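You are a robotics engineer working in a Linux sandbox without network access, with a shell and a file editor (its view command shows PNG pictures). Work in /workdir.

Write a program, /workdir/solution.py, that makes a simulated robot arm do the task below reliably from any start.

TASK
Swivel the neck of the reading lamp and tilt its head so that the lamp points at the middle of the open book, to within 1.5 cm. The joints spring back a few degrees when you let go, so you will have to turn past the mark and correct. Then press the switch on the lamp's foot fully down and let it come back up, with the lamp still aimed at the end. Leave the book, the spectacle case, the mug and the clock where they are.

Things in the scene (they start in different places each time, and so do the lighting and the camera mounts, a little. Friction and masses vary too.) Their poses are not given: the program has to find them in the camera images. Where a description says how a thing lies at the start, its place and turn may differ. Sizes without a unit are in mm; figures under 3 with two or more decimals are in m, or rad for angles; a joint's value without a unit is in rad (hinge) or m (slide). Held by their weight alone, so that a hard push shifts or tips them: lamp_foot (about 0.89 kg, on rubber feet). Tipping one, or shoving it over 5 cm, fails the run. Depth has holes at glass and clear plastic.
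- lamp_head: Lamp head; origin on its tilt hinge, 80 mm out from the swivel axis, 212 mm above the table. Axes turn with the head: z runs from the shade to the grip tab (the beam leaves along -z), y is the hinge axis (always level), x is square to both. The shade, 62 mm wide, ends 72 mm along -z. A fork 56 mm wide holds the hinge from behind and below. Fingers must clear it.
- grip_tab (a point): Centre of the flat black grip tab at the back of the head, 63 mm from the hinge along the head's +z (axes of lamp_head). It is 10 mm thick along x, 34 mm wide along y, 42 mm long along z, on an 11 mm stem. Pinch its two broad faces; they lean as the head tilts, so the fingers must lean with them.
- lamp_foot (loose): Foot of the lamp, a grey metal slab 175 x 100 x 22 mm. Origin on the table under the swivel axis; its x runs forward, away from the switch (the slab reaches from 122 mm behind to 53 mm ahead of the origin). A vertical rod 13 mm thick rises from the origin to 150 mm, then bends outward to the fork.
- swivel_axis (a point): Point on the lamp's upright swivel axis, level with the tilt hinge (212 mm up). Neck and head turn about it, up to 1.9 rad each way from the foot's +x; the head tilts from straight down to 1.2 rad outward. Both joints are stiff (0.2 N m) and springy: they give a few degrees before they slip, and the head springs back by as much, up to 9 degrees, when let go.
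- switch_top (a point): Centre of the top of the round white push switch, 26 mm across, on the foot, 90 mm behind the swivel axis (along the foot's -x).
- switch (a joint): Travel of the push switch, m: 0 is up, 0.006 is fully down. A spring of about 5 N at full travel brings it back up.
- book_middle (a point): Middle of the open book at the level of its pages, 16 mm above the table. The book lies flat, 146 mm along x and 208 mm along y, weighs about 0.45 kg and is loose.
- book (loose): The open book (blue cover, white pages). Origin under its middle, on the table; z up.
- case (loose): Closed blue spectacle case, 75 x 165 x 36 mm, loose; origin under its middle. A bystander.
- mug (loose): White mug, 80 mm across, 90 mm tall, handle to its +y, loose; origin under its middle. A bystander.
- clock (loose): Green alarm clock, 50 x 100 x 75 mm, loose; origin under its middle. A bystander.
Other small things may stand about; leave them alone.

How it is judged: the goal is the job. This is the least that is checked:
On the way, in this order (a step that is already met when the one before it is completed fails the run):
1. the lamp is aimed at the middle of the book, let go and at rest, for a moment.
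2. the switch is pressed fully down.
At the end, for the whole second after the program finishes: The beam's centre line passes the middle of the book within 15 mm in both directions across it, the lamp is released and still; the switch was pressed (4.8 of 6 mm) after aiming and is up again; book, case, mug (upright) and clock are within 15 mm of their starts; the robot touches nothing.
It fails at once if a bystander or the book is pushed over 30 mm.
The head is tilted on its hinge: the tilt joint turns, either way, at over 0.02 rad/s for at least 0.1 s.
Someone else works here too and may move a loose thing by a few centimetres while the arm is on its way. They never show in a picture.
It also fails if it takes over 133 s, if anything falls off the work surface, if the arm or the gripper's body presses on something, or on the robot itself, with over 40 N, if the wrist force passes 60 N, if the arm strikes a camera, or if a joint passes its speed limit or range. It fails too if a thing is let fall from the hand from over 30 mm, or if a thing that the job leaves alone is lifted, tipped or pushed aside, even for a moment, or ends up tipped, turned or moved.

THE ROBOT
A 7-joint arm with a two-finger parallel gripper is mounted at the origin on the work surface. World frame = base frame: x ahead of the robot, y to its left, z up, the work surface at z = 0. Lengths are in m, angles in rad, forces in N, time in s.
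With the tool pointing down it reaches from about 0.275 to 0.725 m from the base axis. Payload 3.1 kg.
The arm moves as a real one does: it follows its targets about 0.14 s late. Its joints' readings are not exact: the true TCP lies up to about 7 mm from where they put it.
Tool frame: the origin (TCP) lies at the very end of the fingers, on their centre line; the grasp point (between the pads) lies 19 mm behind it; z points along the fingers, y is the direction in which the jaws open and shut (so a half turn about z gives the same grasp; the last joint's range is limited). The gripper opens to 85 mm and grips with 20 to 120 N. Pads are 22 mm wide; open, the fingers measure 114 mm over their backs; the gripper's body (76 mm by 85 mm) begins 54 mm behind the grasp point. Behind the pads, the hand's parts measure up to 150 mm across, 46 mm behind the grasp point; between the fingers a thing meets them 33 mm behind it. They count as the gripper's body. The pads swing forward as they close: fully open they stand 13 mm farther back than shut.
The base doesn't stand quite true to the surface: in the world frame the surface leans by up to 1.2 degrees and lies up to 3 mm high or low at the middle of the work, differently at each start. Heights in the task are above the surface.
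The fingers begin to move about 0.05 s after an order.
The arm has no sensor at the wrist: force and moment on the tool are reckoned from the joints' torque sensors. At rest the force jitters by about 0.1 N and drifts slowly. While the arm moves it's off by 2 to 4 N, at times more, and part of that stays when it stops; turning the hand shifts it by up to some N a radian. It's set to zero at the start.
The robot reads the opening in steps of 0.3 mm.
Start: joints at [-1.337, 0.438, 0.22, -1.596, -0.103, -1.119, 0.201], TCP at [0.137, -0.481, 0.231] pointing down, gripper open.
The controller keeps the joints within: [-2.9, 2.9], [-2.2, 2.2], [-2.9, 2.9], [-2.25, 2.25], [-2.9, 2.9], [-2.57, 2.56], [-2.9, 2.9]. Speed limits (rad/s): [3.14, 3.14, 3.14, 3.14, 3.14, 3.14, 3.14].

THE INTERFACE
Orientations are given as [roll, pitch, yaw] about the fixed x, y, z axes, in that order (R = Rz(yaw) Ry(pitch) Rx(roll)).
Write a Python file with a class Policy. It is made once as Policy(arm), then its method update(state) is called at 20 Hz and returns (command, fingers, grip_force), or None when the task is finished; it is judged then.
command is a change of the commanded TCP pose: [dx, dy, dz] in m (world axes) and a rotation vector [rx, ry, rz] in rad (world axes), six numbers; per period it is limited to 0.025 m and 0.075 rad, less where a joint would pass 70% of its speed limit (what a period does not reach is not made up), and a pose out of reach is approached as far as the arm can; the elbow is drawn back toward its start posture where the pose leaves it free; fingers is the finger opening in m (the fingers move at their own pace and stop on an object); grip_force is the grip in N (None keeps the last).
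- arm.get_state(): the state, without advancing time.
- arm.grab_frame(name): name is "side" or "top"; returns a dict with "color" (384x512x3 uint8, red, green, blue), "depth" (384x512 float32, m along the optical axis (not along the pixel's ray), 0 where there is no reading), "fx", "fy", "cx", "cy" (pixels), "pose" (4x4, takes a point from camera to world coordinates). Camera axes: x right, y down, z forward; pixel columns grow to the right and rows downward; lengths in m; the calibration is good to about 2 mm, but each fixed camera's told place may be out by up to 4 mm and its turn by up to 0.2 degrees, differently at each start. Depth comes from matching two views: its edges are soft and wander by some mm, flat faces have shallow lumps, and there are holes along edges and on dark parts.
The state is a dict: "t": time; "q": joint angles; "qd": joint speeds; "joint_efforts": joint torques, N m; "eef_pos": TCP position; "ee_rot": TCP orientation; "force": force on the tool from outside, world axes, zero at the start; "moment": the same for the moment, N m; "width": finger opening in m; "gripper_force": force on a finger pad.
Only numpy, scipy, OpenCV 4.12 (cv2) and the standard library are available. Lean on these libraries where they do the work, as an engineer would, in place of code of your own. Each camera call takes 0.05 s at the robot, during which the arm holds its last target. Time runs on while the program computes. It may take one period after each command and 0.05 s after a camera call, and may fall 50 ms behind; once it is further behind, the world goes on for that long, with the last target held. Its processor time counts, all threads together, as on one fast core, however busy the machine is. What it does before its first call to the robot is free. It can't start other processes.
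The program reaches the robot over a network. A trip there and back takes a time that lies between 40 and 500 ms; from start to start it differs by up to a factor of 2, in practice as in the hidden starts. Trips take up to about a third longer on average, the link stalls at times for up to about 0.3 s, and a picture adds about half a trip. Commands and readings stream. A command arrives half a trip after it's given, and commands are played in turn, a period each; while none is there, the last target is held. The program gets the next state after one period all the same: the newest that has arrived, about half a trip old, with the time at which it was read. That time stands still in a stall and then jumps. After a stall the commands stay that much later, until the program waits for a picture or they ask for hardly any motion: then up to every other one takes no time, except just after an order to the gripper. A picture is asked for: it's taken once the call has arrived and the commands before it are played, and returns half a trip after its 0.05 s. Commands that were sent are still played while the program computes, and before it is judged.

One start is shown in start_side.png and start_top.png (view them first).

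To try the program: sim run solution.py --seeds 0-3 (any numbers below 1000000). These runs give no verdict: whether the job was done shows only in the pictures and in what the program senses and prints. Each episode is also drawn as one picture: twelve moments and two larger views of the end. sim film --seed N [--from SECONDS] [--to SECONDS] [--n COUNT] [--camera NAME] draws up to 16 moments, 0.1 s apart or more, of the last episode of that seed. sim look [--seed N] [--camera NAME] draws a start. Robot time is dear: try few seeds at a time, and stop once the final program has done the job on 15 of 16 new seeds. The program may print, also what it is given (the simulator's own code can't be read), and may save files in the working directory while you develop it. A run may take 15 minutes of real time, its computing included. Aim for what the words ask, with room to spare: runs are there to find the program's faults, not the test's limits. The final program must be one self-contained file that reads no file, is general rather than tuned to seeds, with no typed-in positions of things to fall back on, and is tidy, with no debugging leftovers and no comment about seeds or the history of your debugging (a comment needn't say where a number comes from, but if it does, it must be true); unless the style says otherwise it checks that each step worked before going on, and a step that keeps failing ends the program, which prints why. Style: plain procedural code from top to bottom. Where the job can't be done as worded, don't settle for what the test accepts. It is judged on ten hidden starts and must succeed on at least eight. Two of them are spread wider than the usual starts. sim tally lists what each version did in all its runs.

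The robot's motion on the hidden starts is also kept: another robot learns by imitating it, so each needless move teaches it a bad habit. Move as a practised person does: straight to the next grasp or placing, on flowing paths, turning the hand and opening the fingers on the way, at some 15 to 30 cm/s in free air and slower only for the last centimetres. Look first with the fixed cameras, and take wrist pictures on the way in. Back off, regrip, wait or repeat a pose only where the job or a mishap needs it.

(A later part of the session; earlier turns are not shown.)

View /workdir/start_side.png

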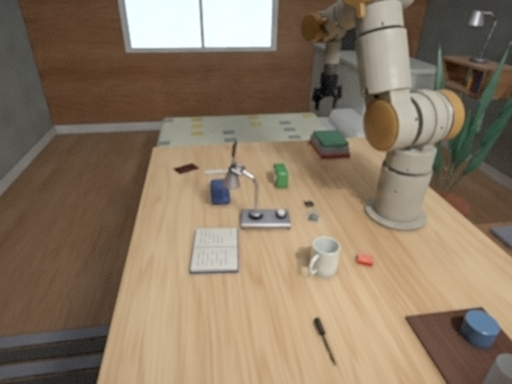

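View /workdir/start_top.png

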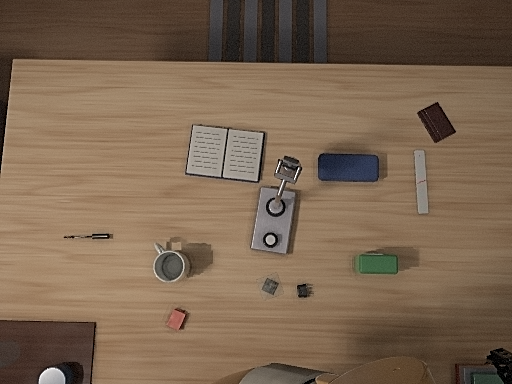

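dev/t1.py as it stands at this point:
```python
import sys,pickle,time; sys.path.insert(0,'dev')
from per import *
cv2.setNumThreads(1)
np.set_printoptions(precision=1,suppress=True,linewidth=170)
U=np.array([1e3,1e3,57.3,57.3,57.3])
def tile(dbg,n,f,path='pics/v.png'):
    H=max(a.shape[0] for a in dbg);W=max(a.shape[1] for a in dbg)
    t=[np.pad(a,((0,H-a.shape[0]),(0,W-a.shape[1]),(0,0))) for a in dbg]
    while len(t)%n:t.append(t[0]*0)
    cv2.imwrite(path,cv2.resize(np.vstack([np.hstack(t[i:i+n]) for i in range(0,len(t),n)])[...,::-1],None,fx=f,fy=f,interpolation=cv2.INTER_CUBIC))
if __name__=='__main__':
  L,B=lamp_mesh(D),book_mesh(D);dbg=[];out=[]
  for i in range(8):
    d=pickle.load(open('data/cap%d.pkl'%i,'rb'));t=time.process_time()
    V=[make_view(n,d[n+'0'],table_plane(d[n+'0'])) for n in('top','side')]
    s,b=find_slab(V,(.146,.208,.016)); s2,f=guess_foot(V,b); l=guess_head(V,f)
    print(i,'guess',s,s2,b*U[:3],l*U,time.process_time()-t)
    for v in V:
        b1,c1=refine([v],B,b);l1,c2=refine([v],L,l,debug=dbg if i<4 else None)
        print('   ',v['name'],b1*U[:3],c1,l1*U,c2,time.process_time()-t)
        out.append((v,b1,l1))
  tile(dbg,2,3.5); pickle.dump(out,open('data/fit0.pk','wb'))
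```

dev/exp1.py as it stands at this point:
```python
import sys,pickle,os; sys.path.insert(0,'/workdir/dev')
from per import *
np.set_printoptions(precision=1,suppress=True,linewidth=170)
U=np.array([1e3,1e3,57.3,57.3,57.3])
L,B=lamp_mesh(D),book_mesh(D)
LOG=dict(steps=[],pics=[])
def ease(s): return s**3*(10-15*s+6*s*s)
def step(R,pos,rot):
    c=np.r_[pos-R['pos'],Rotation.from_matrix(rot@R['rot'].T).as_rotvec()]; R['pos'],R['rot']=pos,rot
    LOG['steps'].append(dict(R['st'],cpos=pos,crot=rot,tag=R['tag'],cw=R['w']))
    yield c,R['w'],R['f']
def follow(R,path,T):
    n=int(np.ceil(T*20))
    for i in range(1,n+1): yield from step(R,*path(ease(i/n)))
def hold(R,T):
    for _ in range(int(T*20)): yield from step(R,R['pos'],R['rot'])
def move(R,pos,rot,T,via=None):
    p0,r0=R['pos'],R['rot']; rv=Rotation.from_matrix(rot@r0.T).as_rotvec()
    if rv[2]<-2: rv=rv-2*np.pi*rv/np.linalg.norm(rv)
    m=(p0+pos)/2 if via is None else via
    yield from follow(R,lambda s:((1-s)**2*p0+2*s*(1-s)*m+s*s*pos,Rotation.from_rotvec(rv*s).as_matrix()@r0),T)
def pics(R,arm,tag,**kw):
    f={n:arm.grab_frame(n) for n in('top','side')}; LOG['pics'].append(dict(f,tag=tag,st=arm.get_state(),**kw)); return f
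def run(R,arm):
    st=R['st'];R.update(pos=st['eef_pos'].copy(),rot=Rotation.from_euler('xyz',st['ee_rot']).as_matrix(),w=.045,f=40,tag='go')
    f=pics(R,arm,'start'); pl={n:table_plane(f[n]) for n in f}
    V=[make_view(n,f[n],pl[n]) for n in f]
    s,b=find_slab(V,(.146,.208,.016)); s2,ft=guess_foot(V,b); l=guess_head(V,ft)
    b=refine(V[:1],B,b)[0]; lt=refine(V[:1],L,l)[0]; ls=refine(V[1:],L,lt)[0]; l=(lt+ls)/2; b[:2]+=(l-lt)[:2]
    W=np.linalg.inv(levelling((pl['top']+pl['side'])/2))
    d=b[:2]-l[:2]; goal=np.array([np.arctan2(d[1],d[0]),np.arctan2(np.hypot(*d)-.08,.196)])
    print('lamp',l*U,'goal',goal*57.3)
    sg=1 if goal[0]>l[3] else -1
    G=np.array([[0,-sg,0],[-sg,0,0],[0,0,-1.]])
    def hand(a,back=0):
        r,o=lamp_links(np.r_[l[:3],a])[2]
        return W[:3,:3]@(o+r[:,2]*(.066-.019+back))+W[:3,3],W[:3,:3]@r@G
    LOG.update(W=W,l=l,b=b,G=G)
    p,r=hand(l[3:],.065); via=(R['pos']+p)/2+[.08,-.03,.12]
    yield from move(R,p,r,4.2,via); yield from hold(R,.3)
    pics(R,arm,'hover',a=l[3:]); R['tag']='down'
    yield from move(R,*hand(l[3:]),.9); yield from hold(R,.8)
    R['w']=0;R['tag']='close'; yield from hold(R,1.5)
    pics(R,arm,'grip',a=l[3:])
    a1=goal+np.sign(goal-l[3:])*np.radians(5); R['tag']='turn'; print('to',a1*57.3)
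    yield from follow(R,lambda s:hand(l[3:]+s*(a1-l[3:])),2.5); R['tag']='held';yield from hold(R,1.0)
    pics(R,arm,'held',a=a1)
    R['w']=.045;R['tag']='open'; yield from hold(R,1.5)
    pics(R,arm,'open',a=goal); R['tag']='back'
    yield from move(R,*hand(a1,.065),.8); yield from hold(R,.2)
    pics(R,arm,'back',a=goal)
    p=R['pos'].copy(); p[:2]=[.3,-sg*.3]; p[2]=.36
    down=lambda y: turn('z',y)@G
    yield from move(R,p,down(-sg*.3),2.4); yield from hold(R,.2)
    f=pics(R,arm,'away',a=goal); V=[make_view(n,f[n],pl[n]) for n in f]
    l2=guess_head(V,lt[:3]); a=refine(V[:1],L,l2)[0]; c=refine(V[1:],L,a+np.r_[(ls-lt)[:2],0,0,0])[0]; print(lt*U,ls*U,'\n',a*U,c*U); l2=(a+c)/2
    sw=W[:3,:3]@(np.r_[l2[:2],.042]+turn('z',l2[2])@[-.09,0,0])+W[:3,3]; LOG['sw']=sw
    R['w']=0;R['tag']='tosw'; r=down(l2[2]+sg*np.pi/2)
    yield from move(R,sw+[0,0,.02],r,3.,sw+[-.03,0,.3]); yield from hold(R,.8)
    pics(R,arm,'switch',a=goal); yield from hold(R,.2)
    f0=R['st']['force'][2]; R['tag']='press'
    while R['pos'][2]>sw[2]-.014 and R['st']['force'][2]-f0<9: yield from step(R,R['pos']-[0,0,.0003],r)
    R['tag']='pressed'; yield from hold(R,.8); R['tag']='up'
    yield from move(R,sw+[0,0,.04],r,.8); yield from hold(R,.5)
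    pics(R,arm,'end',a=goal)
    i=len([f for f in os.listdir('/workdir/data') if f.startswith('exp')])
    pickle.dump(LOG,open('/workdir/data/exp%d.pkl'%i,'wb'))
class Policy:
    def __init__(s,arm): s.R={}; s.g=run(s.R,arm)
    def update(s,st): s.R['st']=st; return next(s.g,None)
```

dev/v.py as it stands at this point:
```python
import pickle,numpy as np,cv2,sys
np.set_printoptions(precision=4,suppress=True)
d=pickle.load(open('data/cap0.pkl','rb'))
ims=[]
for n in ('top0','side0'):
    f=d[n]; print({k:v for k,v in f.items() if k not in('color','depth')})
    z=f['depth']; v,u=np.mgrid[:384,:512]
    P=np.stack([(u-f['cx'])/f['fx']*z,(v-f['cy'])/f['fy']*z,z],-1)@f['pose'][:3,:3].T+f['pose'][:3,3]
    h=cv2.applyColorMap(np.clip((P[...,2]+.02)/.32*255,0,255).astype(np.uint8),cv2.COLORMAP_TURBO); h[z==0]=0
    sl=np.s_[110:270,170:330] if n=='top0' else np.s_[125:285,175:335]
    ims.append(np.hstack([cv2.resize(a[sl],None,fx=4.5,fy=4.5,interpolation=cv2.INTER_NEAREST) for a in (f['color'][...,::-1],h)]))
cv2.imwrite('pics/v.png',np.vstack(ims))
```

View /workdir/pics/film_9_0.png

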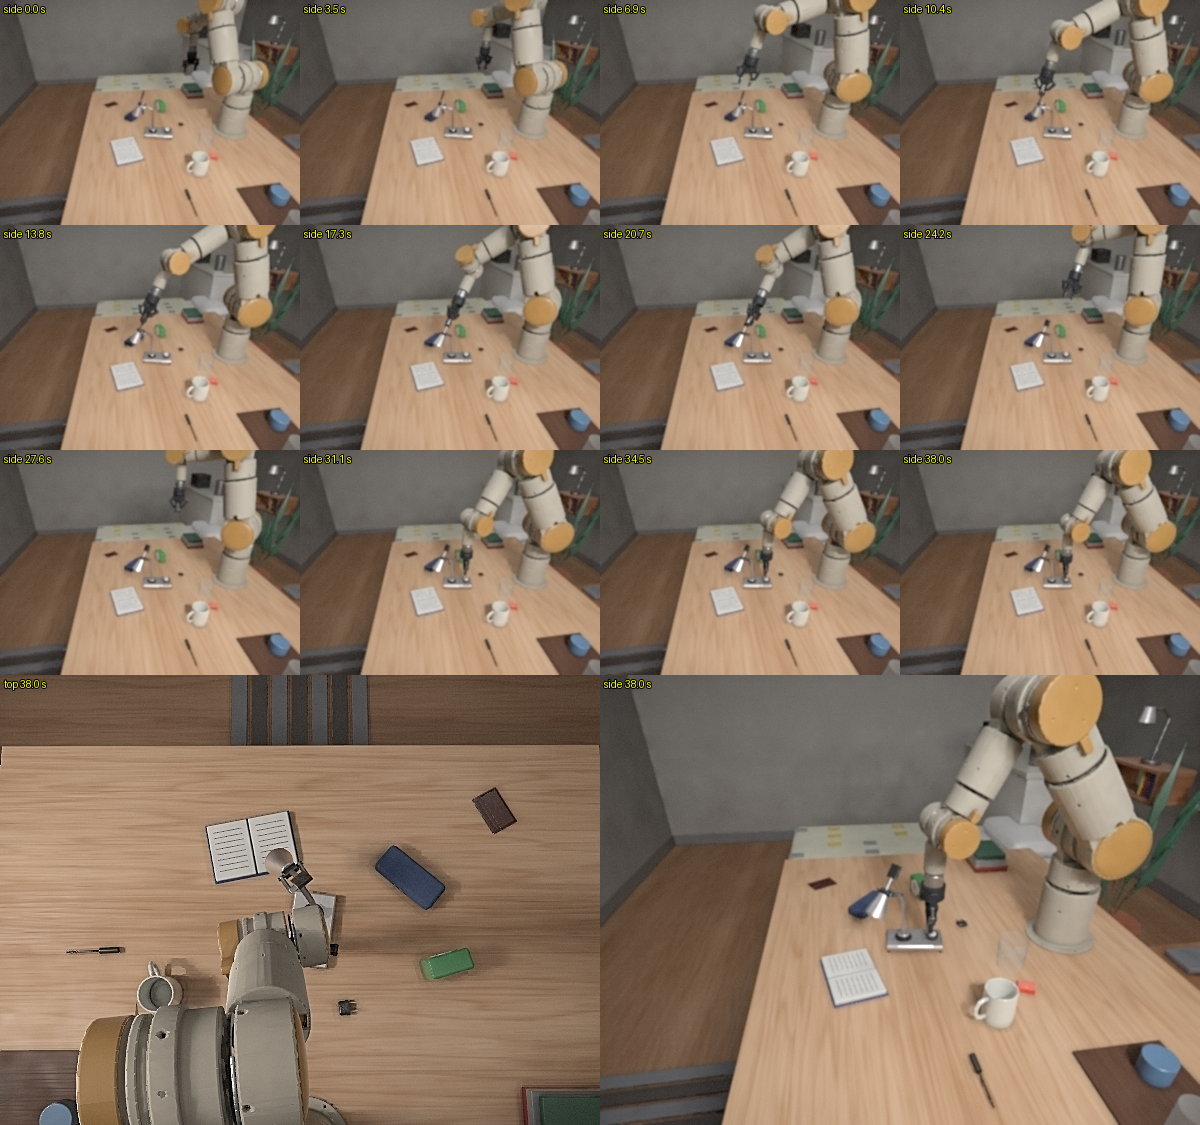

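```bash
cd /workdir; python3 - <<'E'
s=open('dev/exp1.py').read()
s=s.replace("""    while R['pos'][2]>sw[2]-.014 and R['st']['force'][2]-f0<9: yield from step(R,R['pos']-[0,0,.0003],r)
""","""    save()
    yield from move(R,sw+[0,0,.009],r,.6); yield from hold(R,.7); f0=R['st']['force'][2]
    while R['pos'][2]>sw[2]-.014 and R['st']['force'][2]-f0<7.5: yield from step(R,R['pos']-[0,0,.0002 if R['st']['force'][2]-f0<1.5 else .00004],r)
    save()
""")
s=s.replace("""    i=len([f for f in os.listdir('/workdir/data') if f.startswith('exp')])
    pickle.dump(LOG,open('/workdir/data/exp%d.pkl'%i,'wb'))
""","""    save()
N=len([f for f in os.listdir('/workdir/data') if f.startswith('exp')])
def save(): pickle.dump(LOG,open('/workdir/data/exp%d.pkl'%N,'wb'))
""")
open('dev/exp1.py','w').write(s)
E
ls data; sim run dev/exp1.py --seeds 0;  sim run dev/exp1.py --seeds 3
cat > dev/lg.py <<'E'
import pickle,sys,numpy as np
from scipy.spatial.transform import Rotation as Ro
np.set_printoptions(precision=1,suppress=True,linewidth=200,floatmode='fixed')
L=pickle.load(open(sys.argv[1],'rb')); k=int(sys.argv[2])
for i,s in enumerate(L['steps']):
    if i%k==0 and (len(sys.argv)<4 or s['tag'] in sys.argv[3:]):
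        e=(Ro.from_euler('xyz',s['ee_rot'])*Ro.from_matrix(s['crot']).inv()).as_rotvec()*57.3
        print('%5s %.2f z%.1f'%(s['tag'],s['t'],s['eef_pos'][2]*1e3),(s['eef_pos']-s['cpos'])*1e3,e,'F',s['force'],'M',np.round(s['moment']*100).astype(int),'%.1f %.0f'%(s['width']*1e3,s['gripper_force']))
print(L.get('sw',np.zeros(3))*1e3)
E
python3 dev/lg.py data/exp0.pkl 4 down close turn held open press pressed up
```

```text
cap0.pkl
cap1.pkl
cap2.pkl
cap3.pkl
cap4.pkl
cap5.pkl
cap6.pkl
cap7.pkl
dims.json
fit0.pk
seed 0: ran (46.18 s, 0.95 s of it while the program computed)
  peaks (forces smoothed over 0.04 s; joint_speed as a share of its limit): {'wrist_N': 13.77, 'joint_speed': 0.58}
  printed:
    lamp [511.1 -26.1 -13.8  -6.2  15.5] goal [39.6 37.3]
    to [44.6 42.3]
    [514.  -25.  -13.9  -6.6  15.6] [508.2 -27.3 -13.7  -5.8  15.3] 
     [521.8 -22.7  -8.5  36.   35. ] [516.  -24.6  -8.3  38.5  34.8]
seed 0 drawn, picture: /workdir/pics/film_10_0.png
1 run
seed 3: ran (54.48 s, 0.86 s of it while the program computed)
  peaks (forces smoothed over 0.04 s; joint_speed as a share of its limit): {'wrist_N': 15.0, 'joint_speed': 0.42}
  printed:
    lamp [518.1  38.4   2.1  -9.3   9.9] goal [-51.5  33.3]
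    to [-56.5  38.3]
    [518.8  36.9   2.4  -8.5   9.7] [517.5  39.9   1.9 -10.2  10.1] 
     [527.3  32.1  -5.  -46.9  31.1] [526.9  34.2  -8.  -49.7  32.6]
seed 3 drawn, picture: /workdir/pics/film_11_3.png
1 run
 down 7.62 z321.3 [-0.3 -3.1  4.2] [-0.3  0.1 -0.2] F [ 0.5  1.2 -1.5] M [23 26 13] 45.0 0
 down 7.88 z321.3 [-4.8 -2.8 20.7] [-0.3  0.1 -0.1] F [ 0.5  0.9 -1.3] M [23 26 13] 45.0 0
 down 8.06 z321.3 [-11.7  -2.3  46.0] [-0.3  0.1 -0.2] F [ 0.8  1.2 -1.4] M [24 24 14] 45.0 0
 down 8.28 z318.6 [-14.1  -1.9  59.8] [-0.3 -0.1 -0.2] F [-0.5  0.7  0.3] M [14 27  7] 45.0 0
 down 8.46 z305.7 [-10.6  -0.8  49.0] [-0.1 -0.2 -0.2] F [0.1 0.2 1.0] M [ 0 15  0] 45.0 0
 down 8.67 z281.9 [-5.7 -2.2 25.2] [-0.2  0.1 -0.1] F [-0.7 -0.0 -0.3] M [ 5 38  1] 45.0 0
 down 8.88 z262.7 [-1.9 -2.8  6.1] [-0.3  0.2 -0.1] F [ 0.2  0.6 -0.9] M [15 22  8] 45.0 0
 down 9.07 z258.9 [ 0.1 -3.1  2.3] [-0.3  0.1 -0.2] F [-0.8 -1.0  0.1] M [-14  37 -10] 45.0 0
close 9.28 z258.2 [-0.7 -3.9  1.6] [-0.5  0.2 -0.1] F [-0.8 -0.5  1.1] M [-10  27  -6] 45.0 0
close 9.45 z257.6 [-1.1 -3.6  0.9] [-0.4  0.2 -0.1] F [-0.5 -0.5 -0.1] M [-7 29 -6] 45.0 0
close 9.68 z258.4 [ 0.0 -3.2  1.7] [-0.4  0.1 -0.1] F [-0.2 -1.4 -0.3] M [-19  29 -12] 45.0 0
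close 9.85 z258.5 [ 0.3 -3.1  1.9] [-0.3  0.1 -0.1] F [ 0.2 -1.5  0.1] M [-22  24 -13] 40.3 0
close 10.06 z257.7 [-1.0 -2.9  1.1] [-0.3  0.3 -0.2] F [-6.8  0.1 -6.7] M [ 14 259  -2] 9.5 37
close 10.28 z258.0 [-0.3 -2.9  1.3] [-0.3  0.1 -0.2] F [-1.2 -0.6 -3.8] M [-1 95 -3] 9.5 39
close 10.47 z258.3 [ 0.1 -3.0  1.7] [-0.3  0.1 -0.1] F [-0.9  0.1 -4.1] M [ 6 91  2] 9.5 39
close 10.64 z258.5 [ 0.3 -3.0  1.8] [-0.3  0.1 -0.1] F [-1.1 -0.2 -4.5] M [ 4 89  1] 9.5 39
 turn 12.28 z258.7 [ 0.5 -3.2  2.1] [-0.3  0.1 -0.2] F [-0.5 -0.2 -4.9] M [ 5 81  1] 9.5 39
 turn 12.47 z258.7 [ 0.7 -4.4  2.2] [-0.3  0.7 -1.3] F [-0.3  0.0 -4.3] M [ 7 70  2] 9.5 39
 turn 12.71 z258.7 [ 1.6 -7.6  2.5] [-0.2  2.1 -3.9] F [ 0.1  0.2 -4.4] M [10 68  3] 9.5 39
 turn 12.88 z258.7 [  3.3 -12.8   3.0] [-0.2  4.5 -8.4] F [ 0.3  0.1 -4.0] M [11 59  1] 9.5 39
 turn 13.10 z258.4 [  7.0 -18.5   3.6] [ -0.5   7.6 -13.8] F [ 0.2  0.2 -3.5] M [ 8 62  2] 9.5 40
 turn 13.28 z257.5 [ 11.5 -23.0   3.9] [ -1.4  10.4 -19.2] F [ 0.7 -2.4  1.7] M [-39   4 -27] 9.5 40
 turn 13.49 z257.7 [ 14.2 -22.2   5.6] [ -2.9  12.2 -22.5] F [-2.4 -1.0  0.6] M [-55  68 -19] 9.5 40
 turn 13.69 z257.1 [ 16.5 -22.3   6.7] [ -4.5  12.7 -24.3] F [ 0.3 -1.7  0.9] M [-55  44 -34] 9.5 40
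 turn 13.91 z256.1 [ 16.9 -18.1   7.1] [ -5.6  11.5 -23.0] F [-1.0 -0.2  1.7] M [-40  49 -13] 9.5 40
 turn 14.07 z255.1 [ 16.5 -14.9   7.3] [ -6.2  10.3 -21.6] F [-1.3 -0.1  0.6] M [-47  62 -12] 9.5 40
 turn 14.29 z253.5 [ 13.8 -11.3   6.5] [ -5.4   7.0 -16.4] F [-2.5  0.4 -1.1] M [-33 118  -8] 9.5 40
 turn 14.51 z253.5 [ 8.3 -8.0  6.8] [ -4.0   4.0 -10.5] F [-1.5  1.6  0.2] M [14 84 -3] 9.5 40
 held 14.70 z251.9 [ 4.7 -5.3  5.2] [-2.5  1.9 -5.9] F [0.5 3.1 3.2] M [71  6  3] 9.5 40
 held 14.89 z251.0 [ 2.4 -3.5  4.3] [-1.3  0.5 -2.6] F [0.9 2.8 5.7] M [ 89 -32 -10] 9.5 40
 held 15.08 z250.4 [ 1.1 -0.9  3.6] [-0.7 -0.2 -0.7] F [-0.7  2.3  4.9] M [ 53 -12   0] 9.5 40
 held 15.30 z250.2 [ 1.3 -3.4  3.5] [-0.3 -0.3 -0.5] F [0.2 3.1 8.6] M [140 -68   3] 9.5 41
 held 15.49 z250.4 [ 1.2 -4.7  3.7] [-0.2 -0.3 -0.6] F [-0.2  4.4  8.5] M [165 -67  15] 9.5 41
 open 15.60 z250.4 [ 1.2 -4.6  3.7] [-0.2 -0.3 -0.6] F [-0.2  4.0  8.6] M [161 -65  13] 9.5 41
 open 17.27 z250.4 [ 1.2 -4.6  3.7] [-0.2 -0.3 -0.6] F [-0.0  4.6  8.1] M [158 -63  15] 9.5 41
 open 17.48 z250.4 [ 1.2 -4.6  3.7] [-0.2 -0.3 -0.6] F [-0.1  4.7  8.2] M [159 -62  15] 9.5 41
 open 17.68 z249.1 [ 0.4 -6.2  2.4] [-0.4 -0.3 -0.6] F [-2.4 -0.3 -1.3] M [-53  76  20] 26.5 1
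 open 17.88 z248.3 [-0.3 -4.5  1.6] [-0.3 -0.1 -0.3] F [-4.6  0.7 -1.1] M [-46  98  50] 45.0 0
 open 18.01 z248.4 [ 0.0 -3.6  1.7] [-0.2 -0.1 -0.3] F [-3.8  0.5 -0.2] M [-42  84  41] 45.0 0
 open 18.27 z248.6 [ 0.2 -3.2  1.8] [-0.2 -0.1 -0.3] F [-3.8  0.6 -0.5] M [-42  83  40] 45.0 0
 open 18.42 z248.6 [ 0.2 -3.1  1.9] [-0.2 -0.1 -0.3] F [-3.6  0.2 -0.5] M [-45  82  36] 45.0 0
press 32.46 z64.0 [ 0.2 -3.1  3.0] [-0.1 -0.3 -0.1] F [-3.4 -1.3  0.4] M [-21  57  11] 0.0 0
press 32.68 z64.2 [ 0.6 -3.2  9.3] [-0.1 -0.4 -0.1] F [-3.5 -1.8  0.8] M [-25  58  11] 0.0 0
press 32.87 z64.0 [ 0.3 -3.2 12.9] [-0.1 -0.4 -0.1] F [-3.9 -1.5  1.2] M [-21  70  14] 0.0 0
press 33.07 z62.4 [-1.0 -3.5 11.3] [-0.2 -0.1 -0.1] F [-4.3 -1.0  2.0] M [-10  71  17] 0.0 0
press 33.27 z56.2 [-0.7 -3.2  5.1] [-0.1 -0.2 -0.0] F [-3.6 -1.1  0.4] M [-18  64  13] 0.0 0
press 33.48 z53.0 [-0.4 -3.1  1.9] [-0.1 -0.2 -0.1] F [-3.7 -0.5  0.5] M [-3 62 15] 0.0 0
press 33.63 z53.1 [ 0.2 -3.1  2.2] [-0.1 -0.3 -0.1] F [-3.9 -0.4  0.0] M [-7 67 15] 0.0 0
press 33.88 z53.1 [ 0.4 -3.0  3.0] [-0.1 -0.4 -0.1] F [-3.9 -0.6  0.2] M [-6 66 16] 0.0 0
press 34.08 z53.0 [ 0.6 -3.0  3.7] [-0.1 -0.4 -0.1] F [-3.7 -0.5  0.2] M [-8 69 15] 0.0 0
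press 34.20 z53.0 [ 0.8 -2.9  4.5] [-0.1 -0.4 -0.1] F [-4.0 -0.5  0.2] M [-9 69 15] 0.0 0
press 34.39 z52.5 [ 0.5 -3.0  4.8] [-0.1 -0.4 -0.1] F [-3.6 -1.0  0.0] M [-17  59  12] 0.0 0
press 34.67 z51.4 [-0.2 -3.1  4.5] [-0.1 -0.3 -0.1] F [-3.5 -0.5  1.3] M [-3 59 13] 0.0 0
press 34.86 z50.8 [-0.3 -3.2  4.7] [-0.1 -0.3 -0.1] F [-3.6 -1.0  1.1] M [-14  59  12] 0.0 0
press 35.03 z50.2 [ 0.1 -3.1  4.9] [-0.1 -0.3 -0.1] F [-3.7 -0.7  0.5] M [-10  60  14] 0.0 0
press 35.24 z49.3 [ 0.2 -3.1  4.9] [-0.1 -0.3 -0.1] F [-3.6 -1.0  0.3] M [-14  61  13] 0.0 0
press 35.48 z48.4 [ 0.2 -3.1  4.7] [-0.1 -0.3 -0.1] F [-4.1 -1.3 -0.3] M [-24  66  13] 0.0 0
press 35.64 z47.8 [ 0.2 -3.1  4.9] [-0.1 -0.3 -0.1] F [-3.6 -1.5  0.0] M [-25  66  13] 0.0 0
press 35.81 z47.1 [ 0.2 -3.1  5.0] [-0.1 -0.3 -0.1] F [-4.5 -1.6  0.2] M [-29  80  16] 0.0 0
press 36.08 z46.0 [ 0.2 -3.1  4.7] [-0.1 -0.3 -0.1] F [-4.6 -1.8  1.2] M [-24  75  16] 0.0 0
press 36.27 z45.2 [ 0.2 -3.1  4.7] [-0.1 -0.3 -0.1] F [-3.9 -1.3  1.0] M [-20  66  14] 0.0 0
press 36.47 z44.5 [ 0.2 -3.1  4.8] [-0.1 -0.3 -0.1] F [-4.5 -1.2  0.6] M [-19  77  17] 0.0 0
press 36.62 z43.9 [ 0.3 -3.1  4.5] [-0.1 -0.3 -0.1] F [-5.3 -0.9  2.0] M [-10  89  18] 0.0 1
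press 36.83 z43.1 [ 0.2 -3.1  3.9] [-0.1 -0.3 -0.1] F [-5.1 -0.8  3.0] M [-10  91  18] 0.0 1
press 37.07 z42.1 [ 0.2 -3.1  3.0] [-0.1 -0.3 -0.1] F [-4.9 -0.7  2.9] M [-8 89 17] 0.0 1
press 37.27 z41.4 [ 0.2 -3.1  2.5] [-0.1 -0.3 -0.1] F [-5.1 -1.4  3.9] M [-16  87  14] 0.0 2
press 37.48 z41.2 [ 0.2 -3.1  2.5] [-0.1 -0.3 -0.1] F [-5.0 -1.6  4.1] M [-17  86  13] 0.0 2
press 37.59 z41.1 [ 0.2 -3.1  2.6] [-0.1 -0.3 -0.1] F [-4.8 -1.6  4.1] M [-18  87  13] 0.0 2
press 37.88 z40.9 [ 0.2 -3.1  2.5] [-0.1 -0.3 -0.1] F [-5.1 -1.7  4.4] M [-20  89  14] 0.0 2
press 38.05 z40.8 [ 0.2 -3.1  2.5] [-0.1 -0.3 -0.1] F [-5.3 -1.7  4.4] M [-16  91  14] 0.0 2
press 38.23 z40.6 [ 0.2 -3.1  2.5] [-0.1 -0.3 -0.1] F [-5.0 -1.9  4.5] M [-24  87  12] 0.0 2
press 38.44 z40.4 [ 0.2 -3.1  2.5] [-0.1 -0.3 -0.1] F [-4.7 -1.8  4.5] M [-24  83  12] 0.0 2
press 38.66 z40.3 [ 0.2 -3.1  2.5] [-0.1 -0.3 -0.1] F [-5.0 -1.5  4.5] M [-20  86  13] 0.0 2
press 38.88 z40.1 [ 0.2 -3.1  2.5] [-0.1 -0.3 -0.1] F [-4.8 -1.9  4.5] M [-22  83  11] 0.0 2
press 39.08 z39.9 [ 0.2 -3.1  2.5] [-0.1 -0.3 -0.1] F [-4.7 -1.4  4.5] M [-14  85  12] 0.0 2
press 39.27 z39.8 [ 0.2 -3.1  2.5] [-0.1 -0.3 -0.1] F [-4.9 -1.2  4.7] M [-12  87  13] 0.0 2
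press 39.47 z39.6 [ 0.2 -3.1  2.5] [-0.1 -0.3 -0.1] F [-4.9 -1.1  4.8] M [-11  88  13] 0.0 2
press 39.62 z39.5 [ 0.2 -3.1  2.5] [-0.1 -0.3 -0.1] F [-4.8 -0.8  4.9] M [-5 86 14] 0.0 2
press 39.82 z39.3 [ 0.2 -3.1  2.5] [-0.1 -0.3 -0.1] F [-4.8 -0.7  5.3] M [-3 87 13] 0.0 2
press 40.08 z39.1 [ 0.2 -3.1  2.5] [-0.1 -0.3 -0.1] F [-5.3 -0.5  5.1] M [-2 89 14] 0.0 2
press 40.23 z39.0 [ 0.2 -3.1  2.5] [-0.1 -0.3 -0.1] F [-4.9 -0.7  5.1] M [-3 89 13] 0.0 2
press 40.48 z38.7 [ 0.2 -3.1  2.4] [-0.1 -0.3 -0.1] F [-5.3 -0.5  5.5] M [ 4 91 14] 0.0 2
press 40.65 z38.6 [ 0.2 -3.1  2.4] [-0.1 -0.3 -0.1] F [-5.2 -0.0  5.8] M [10 91 16] 0.0 2
press 40.88 z38.4 [ 0.2 -3.1  2.4] [-0.1 -0.3 -0.1] F [-5.5  0.4  5.9] M [14 98 17] 0.0 2
press 41.02 z38.3 [ 0.2 -3.1  2.5] [-0.1 -0.3 -0.1] F [-5.7  0.3  5.8] M [ 13 100  18] 0.0 2
pressed 41.28 z38.2 [ 0.2 -3.1  2.4] [-0.1 -0.3 -0.1] F [-6.0  0.5  8.5] M [ 22 108  17] 0.0 4
pressed 41.47 z38.1 [ 0.2 -3.1  2.4] [-0.1 -0.3 -0.1] F [-6.2  1.0 10.7] M [ 30 117  17] 0.0 5
pressed 41.65 z38.1 [ 0.3 -3.1  2.3] [-0.1 -0.3 -0.1] F [-6.9  1.3 12.5] M [ 38 127  18] 0.0 6
pressed 41.88 z38.1 [ 0.3 -3.1  2.3] [-0.1 -0.4 -0.1] F [-7.3  1.7 13.7] M [ 42 134  17] 0.0 6
   up 42.07 z38.1 [ 0.3 -3.1  1.6] [-0.1 -0.4 -0.1] F [-7.1  1.8 13.9] M [ 41 136  17] 0.0 7
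   up 42.23 z38.0 [  0.3  -3.1 -10.5] [-0.1 -0.4 -0.1] F [-7.2  1.6 13.7] M [ 40 137  18] 0.0 7
   up 42.42 z38.0 [  0.3  -3.1 -31.3] [-0.1 -0.4 -0.1] F [-7.5  1.4 13.8] M [ 41 140  17] 0.0 7
   up 42.65 z38.1 [  0.3  -3.1 -43.3] [-0.1 -0.4 -0.1] F [-8.0  0.7 13.2] M [ 28 152  17] 0.0 6
   up 42.87 z46.6 [ -0.9  -3.5 -35.5] [-0.1 -0.1 -0.1] F [-4.0 -0.4 -0.4] M [-7 70 16] 0.0 0
   up 43.08 z67.0 [ -0.0  -2.7 -15.1] [-0.2 -0.3  0.0] F [-5.3 -1.7 -0.2] M [-29  92  18] 0.0 0
   up 43.23 z79.6 [ 1.0 -1.8 -2.5] [-0.1 -0.5  0.1] F [-4.9 -0.7 -0.1] M [-15  86  19] 0.0 0
[430.0 -11.0  42.1]
```

```bash
cd /workdir; cat > dev/v5.py <<'E'
from t1 import *
rows=[]
for fn in sys.argv[1:]:
    G=pickle.load(open(fn,'rb'))
    for n in('top','side'):
        r=[]
        for p in G['pics']:
            if p['tag'] in('hover','grip','held','open','back','switch'):
                u,v=project(p[n],np.r_[G['l'][:2],.2]+[.03,0,0]).astype(int)
                a=cv2.resize(p[n]['color'][v-65:v+60,u-50:u+50,::-1],None,fx=3.2,fy=3.2,interpolation=cv2.INTER_CUBIC)
                cv2.putText(a,p['tag'],(2,14),0,.5,(0,255,255)); r.append(a)
        rows.append(np.hstack(r))
    print(G['pics'][0]['st']['eef_pos']*1e3,G['steps'][0]['eef_pos']*1e3)
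cv2.imwrite('pics/v.png',np.vstack(rows))
E
python3 dev/v5.py data/exp0.pkl data/exp1.pkl; python3 dev/lg.py data/exp1.pkl 3 close turn held open; python3 dev/lg.py data/exp0.pkl 1 close | sed -n 10,24p
```

View /workdir/pics/v.png

```text
[ 136.8 -477.8  229.4] [ 136.9 -477.7  229.4]
[ 138.  -480.5  231.2] [ 138.1 -480.4  231.1]
close 10.03 z259.4 [-2.5 -1.7 -0.6] [-0.3  0.1  0.0] F [-1.7 -1.1 -1.4] M [-11  31   2] 45.0 0
close 10.18 z259.9 [-1.6 -1.0 -0.1] [-0.1 -0.0 -0.0] F [-1.2 -1.4 -0.7] M [-10  28   1] 45.0 0
close 10.33 z260.1 [-1.2 -0.7  0.1] [-0.0 -0.1 -0.0] F [-1.4 -1.8 -1.4] M [-15  32   0] 45.0 0
close 10.49 z260.1 [-1.1 -0.5  0.1] [-0.0 -0.1 -0.0] F [-2.3 -1.9 -1.1] M [-14  34   2] 45.0 0
close 10.64 z260.2 [-1.0 -0.4  0.2] [ 0.0 -0.1 -0.0] F [-2.2 -1.8 -1.5] M [-14  34   2] 44.4 0
close 10.78 z260.2 [-0.9 -0.4  0.2] [ 0.0 -0.1 -0.0] F [-2.0 -1.7 -1.7] M [-14  34   2] 25.6 0
close 10.92 z259.6 [-1.5 -0.3 -0.4] [ 0.0 -0.0 -0.0] F [-2.5 -0.8 -3.8] M [-22  73  10] 9.2 42
close 11.08 z259.7 [-1.6 -0.4 -0.3] [ 0.0  0.0 -0.0] F [-4.2 -1.4 -4.3] M [-22 112   8] 9.2 42
close 11.14 z259.7 [-1.5 -0.4 -0.3] [ 0.0 -0.0 -0.0] F [-4.0 -1.5 -4.7] M [-22 114   8] 9.2 42
close 11.29 z259.8 [-1.5 -0.4 -0.2] [ 0.0 -0.0 -0.0] F [-4.6 -1.4 -5.3] M [-22 124   9] 9.2 42
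 turn 13.32 z260.2 [-0.9 -0.3  0.2] [ 0.0 -0.0  0.1] F [-4.6 -0.7 -6.7] M [-14 124   9] 9.2 42
 turn 13.52 z260.2 [-0.5  0.4  0.3] [0.1 0.3 0.6] F [-4.6 -1.1 -6.6] M [-14 123   8] 9.2 42
 turn 13.67 z260.2 [0.5 2.0 0.4] [0.2 1.1 2.0] F [-4.4 -0.8 -6.8] M [-14 124   8] 9.2 42
 turn 13.81 z260.2 [2.2 4.5 0.7] [0.5 2.5 4.4] F [-4.7 -1.1 -6.7] M [-13 124   8] 9.2 42
 turn 13.93 z260.2 [4.8 7.9 1.1] [0.9 4.4 7.7] F [-4.6 -0.8 -7.0] M [-11 125  10] 9.2 42
 turn 14.07 z260.5 [ 8.0 11.7  2.1] [ 1.7  6.7 11.8] F [-4.2 -0.3 -7.2] M [ -5 112  10] 9.2 42
 turn 14.22 z260.9 [13.3 15.5  3.3] [ 2.7  9.1 16.2] F [-3.7 -0.5 -7.9] M [-12 115   8] 9.2 42
 turn 14.40 z259.8 [19.7 18.3  3.3] [ 4.1 10.8 19.9] F [ 2.6 -4.0  5.7] M [-90 -99   7] 9.2 43
 turn 14.49 z259.9 [23.3 20.2  4.5] [ 5.7 12.8 23.9] F [ 0.8 -2.3  4.4] M [-74 -67  15] 9.2 43
 turn 14.62 z259.5 [26.2 20.3  5.4] [ 7.3 13.9 26.6] F [-1.3 -2.7  2.8] M [-69 -32  26] 9.2 43
 turn 14.78 z258.9 [27.3 18.4  6.1] [ 8.5 13.8 27.4] F [-1.7 -2.9  2.2] M [-55  -4  26] 9.2 43
 turn 14.93 z258.1 [26.8 15.5  6.3] [ 9.3 12.9 26.9] F [-1.2 -2.4  1.7] M [-38  10  23] 9.2 43
 turn 15.10 z257.9 [23.2 12.2  7.1] [ 9.4 11.0 24.3] F [-3.6 -2.7 -7.1] M [ 28 148  15] 9.2 43
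 turn 15.26 z257.7 [19.3  8.5  7.5] [ 8.7  8.8 20.9] F [-1.9 -1.7 -5.6] M [ 13 139  16] 9.2 44
 turn 15.41 z256.1 [15.9  7.4  6.2] [ 7.4  7.1 17.8] F [-0.8 -4.4 -2.9] M [-45  78   1] 9.2 44
 turn 15.59 z255.9 [13.8  5.7  6.1] [ 6.8  5.4 14.6] F [-2.8 -3.0 -7.0] M [ 28 181   5] 9.2 46
 held 15.71 z254.5 [11.7  5.1  4.8] [ 5.5  4.0 11.6] F [ 0.4 -3.5 -3.9] M [-21 129   3] 9.2 46
 held 15.90 z252.0 [5.6 2.9 2.3] [3.2 2.2 6.8] F [-0.4 -6.5  4.0] M [-129    0   -8] 9.2 44
 held 16.02 z251.2 [3.1 2.1 1.5] [2.1 1.2 4.3] F [ 0.4 -6.7  3.6] M [-128   -4   -7] 9.2 43
 held 16.18 z250.4 [1.1 1.7 0.7] [1.1 0.5 2.0] F [-0.3 -7.1  4.0] M [-132    1  -11] 9.2 43
 held 16.33 z250.0 [0.0 1.5 0.3] [0.5 0.0 0.8] F [-0.2 -6.3  4.4] M [-127   -1   -8] 9.2 43
 held 16.44 z249.9 [-0.4  1.2  0.2] [ 0.4 -0.1  0.4] F [-0.9 -6.0  3.5] M [-104   15  -11] 9.2 43
 held 16.53 z250.0 [-0.8  0.5  0.3] [ 0.3 -0.2  0.2] F [-1.8 -4.7 -0.1] M [-28  59  -5] 9.2 43
 open 18.84 z249.8 [-1.0 -0.2  0.1] [-0.0 -0.1 -0.0] F [-1.4 -1.8 -0.9] M [23 53 14] 9.2 42
 open 19.00 z249.8 [-1.0 -0.2  0.1] [-0.0 -0.1 -0.0] F [-1.1 -1.9 -1.0] M [24 53 14] 9.2 42
 open 19.13 z249.8 [-1.0 -0.2  0.1] [-0.0 -0.1 -0.0] F [-1.3 -1.7 -1.0] M [23 53 15] 9.2 42
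 open 19.28 z249.8 [-1.0 -0.2  0.1] [-0.0 -0.1 -0.0] F [-1.3 -1.9 -1.1] M [24 54 14] 9.2 42
 open 19.39 z249.8 [-1.0 -0.2  0.1] [-0.0 -0.1 -0.0] F [-1.2 -2.0 -1.1] M [24 53 14] 9.2 42
 open 19.58 z250.0 [-0.9 -0.8  0.3] [-0.0 -0.1 -0.1] F [-1.2 -1.2 -2.1] M [41 48 -6] 30.2 0
 open 19.75 z249.9 [-1.1 -0.6  0.2] [-0.0 -0.1 -0.1] F [-1.6 -0.7 -1.7] M [45 51 -6] 45.0 0
 open 19.91 z249.9 [-1.0 -0.5  0.2] [-0.0 -0.1 -0.0] F [-1.4 -0.7 -1.8] M [46 50 -5] 45.0 0
 open 20.06 z249.9 [-1.0 -0.4  0.2] [-0.0 -0.1 -0.0] F [-1.6 -0.4 -1.6] M [46 51 -4] 45.0 0
 open 20.18 z249.9 [-1.0 -0.4  0.2] [-0.0 -0.1 -0.0] F [-1.5 -0.6 -1.7] M [46 50 -4] 45.0 0
[436.9  43.3  40.9]
close 9.72 z258.4 [ 0.1 -3.2  1.8] [-0.4  0.1 -0.1] F [-0.3 -1.4 -0.3] M [-19  28 -14] 45.0 0
close 9.78 z258.4 [ 0.2 -3.2  1.8] [-0.3  0.1 -0.1] F [-0.4 -1.6 -0.1] M [-22  29 -14] 45.0 0
close 9.82 z258.5 [ 0.3 -3.1  1.8] [-0.3  0.1 -0.1] F [-0.0 -1.7 -0.3] M [-22  26 -13] 43.7 0
close 9.85 z258.5 [ 0.3 -3.1  1.9] [-0.3  0.1 -0.1] F [ 0.2 -1.5  0.1] M [-22  24 -13] 40.3 0
close 9.85 z258.5 [ 0.3 -3.1  1.9] [-0.3  0.1 -0.1] F [ 0.2 -1.5  0.1] M [-22  24 -13] 40.3 0
close 9.90 z258.5 [ 0.3 -3.1  1.9] [-0.3  0.0 -0.1] F [-0.2 -1.5  0.0] M [-23  24 -15] 33.0 0
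close 9.95 z258.6 [ 0.4 -3.1  1.9] [-0.3  0.0 -0.1] F [-0.1 -1.7  0.3] M [-25  24 -15] 25.6 0
close 10.06 z257.7 [-1.0 -2.9  1.1] [-0.3  0.3 -0.2] F [-6.8  0.1 -6.7] M [ 14 259  -2] 9.5 37
close 10.11 z257.8 [-0.3 -2.9  1.1] [-0.3  0.2 -0.1] F [-2.2  0.8 -3.2] M [ 19 156   7] 9.5 39
close 10.18 z257.9 [-0.3 -3.0  1.3] [-0.3  0.1 -0.1] F [-0.4  0.1 -3.1] M [ 7 72  3] 9.5 40
close 10.23 z257.8 [-0.4 -3.0  1.2] [-0.3  0.2 -0.1] F [-1.8 -0.1 -3.6] M [  7 100   1] 9.5 39
close 10.28 z258.0 [-0.3 -2.9  1.3] [-0.3  0.1 -0.2] F [-1.2 -0.6 -3.8] M [-1 95 -3] 9.5 39
close 10.32 z258.1 [-0.2 -3.0  1.4] [-0.3  0.1 -0.1] F [-1.5 -0.1 -3.5] M [ 3 93 -1] 9.5 39
close 10.38 z258.2 [-0.0 -3.0  1.6] [-0.3  0.1 -0.1] F [-1.0 -0.2 -3.6] M [ 2 89 -1] 9.5 39
close 10.42 z258.3 [ 0.1 -3.0  1.6] [-0.3  0.1 -0.1] F [-1.3 -0.3 -3.9] M [ 3 91 -1] 9.5 39
```

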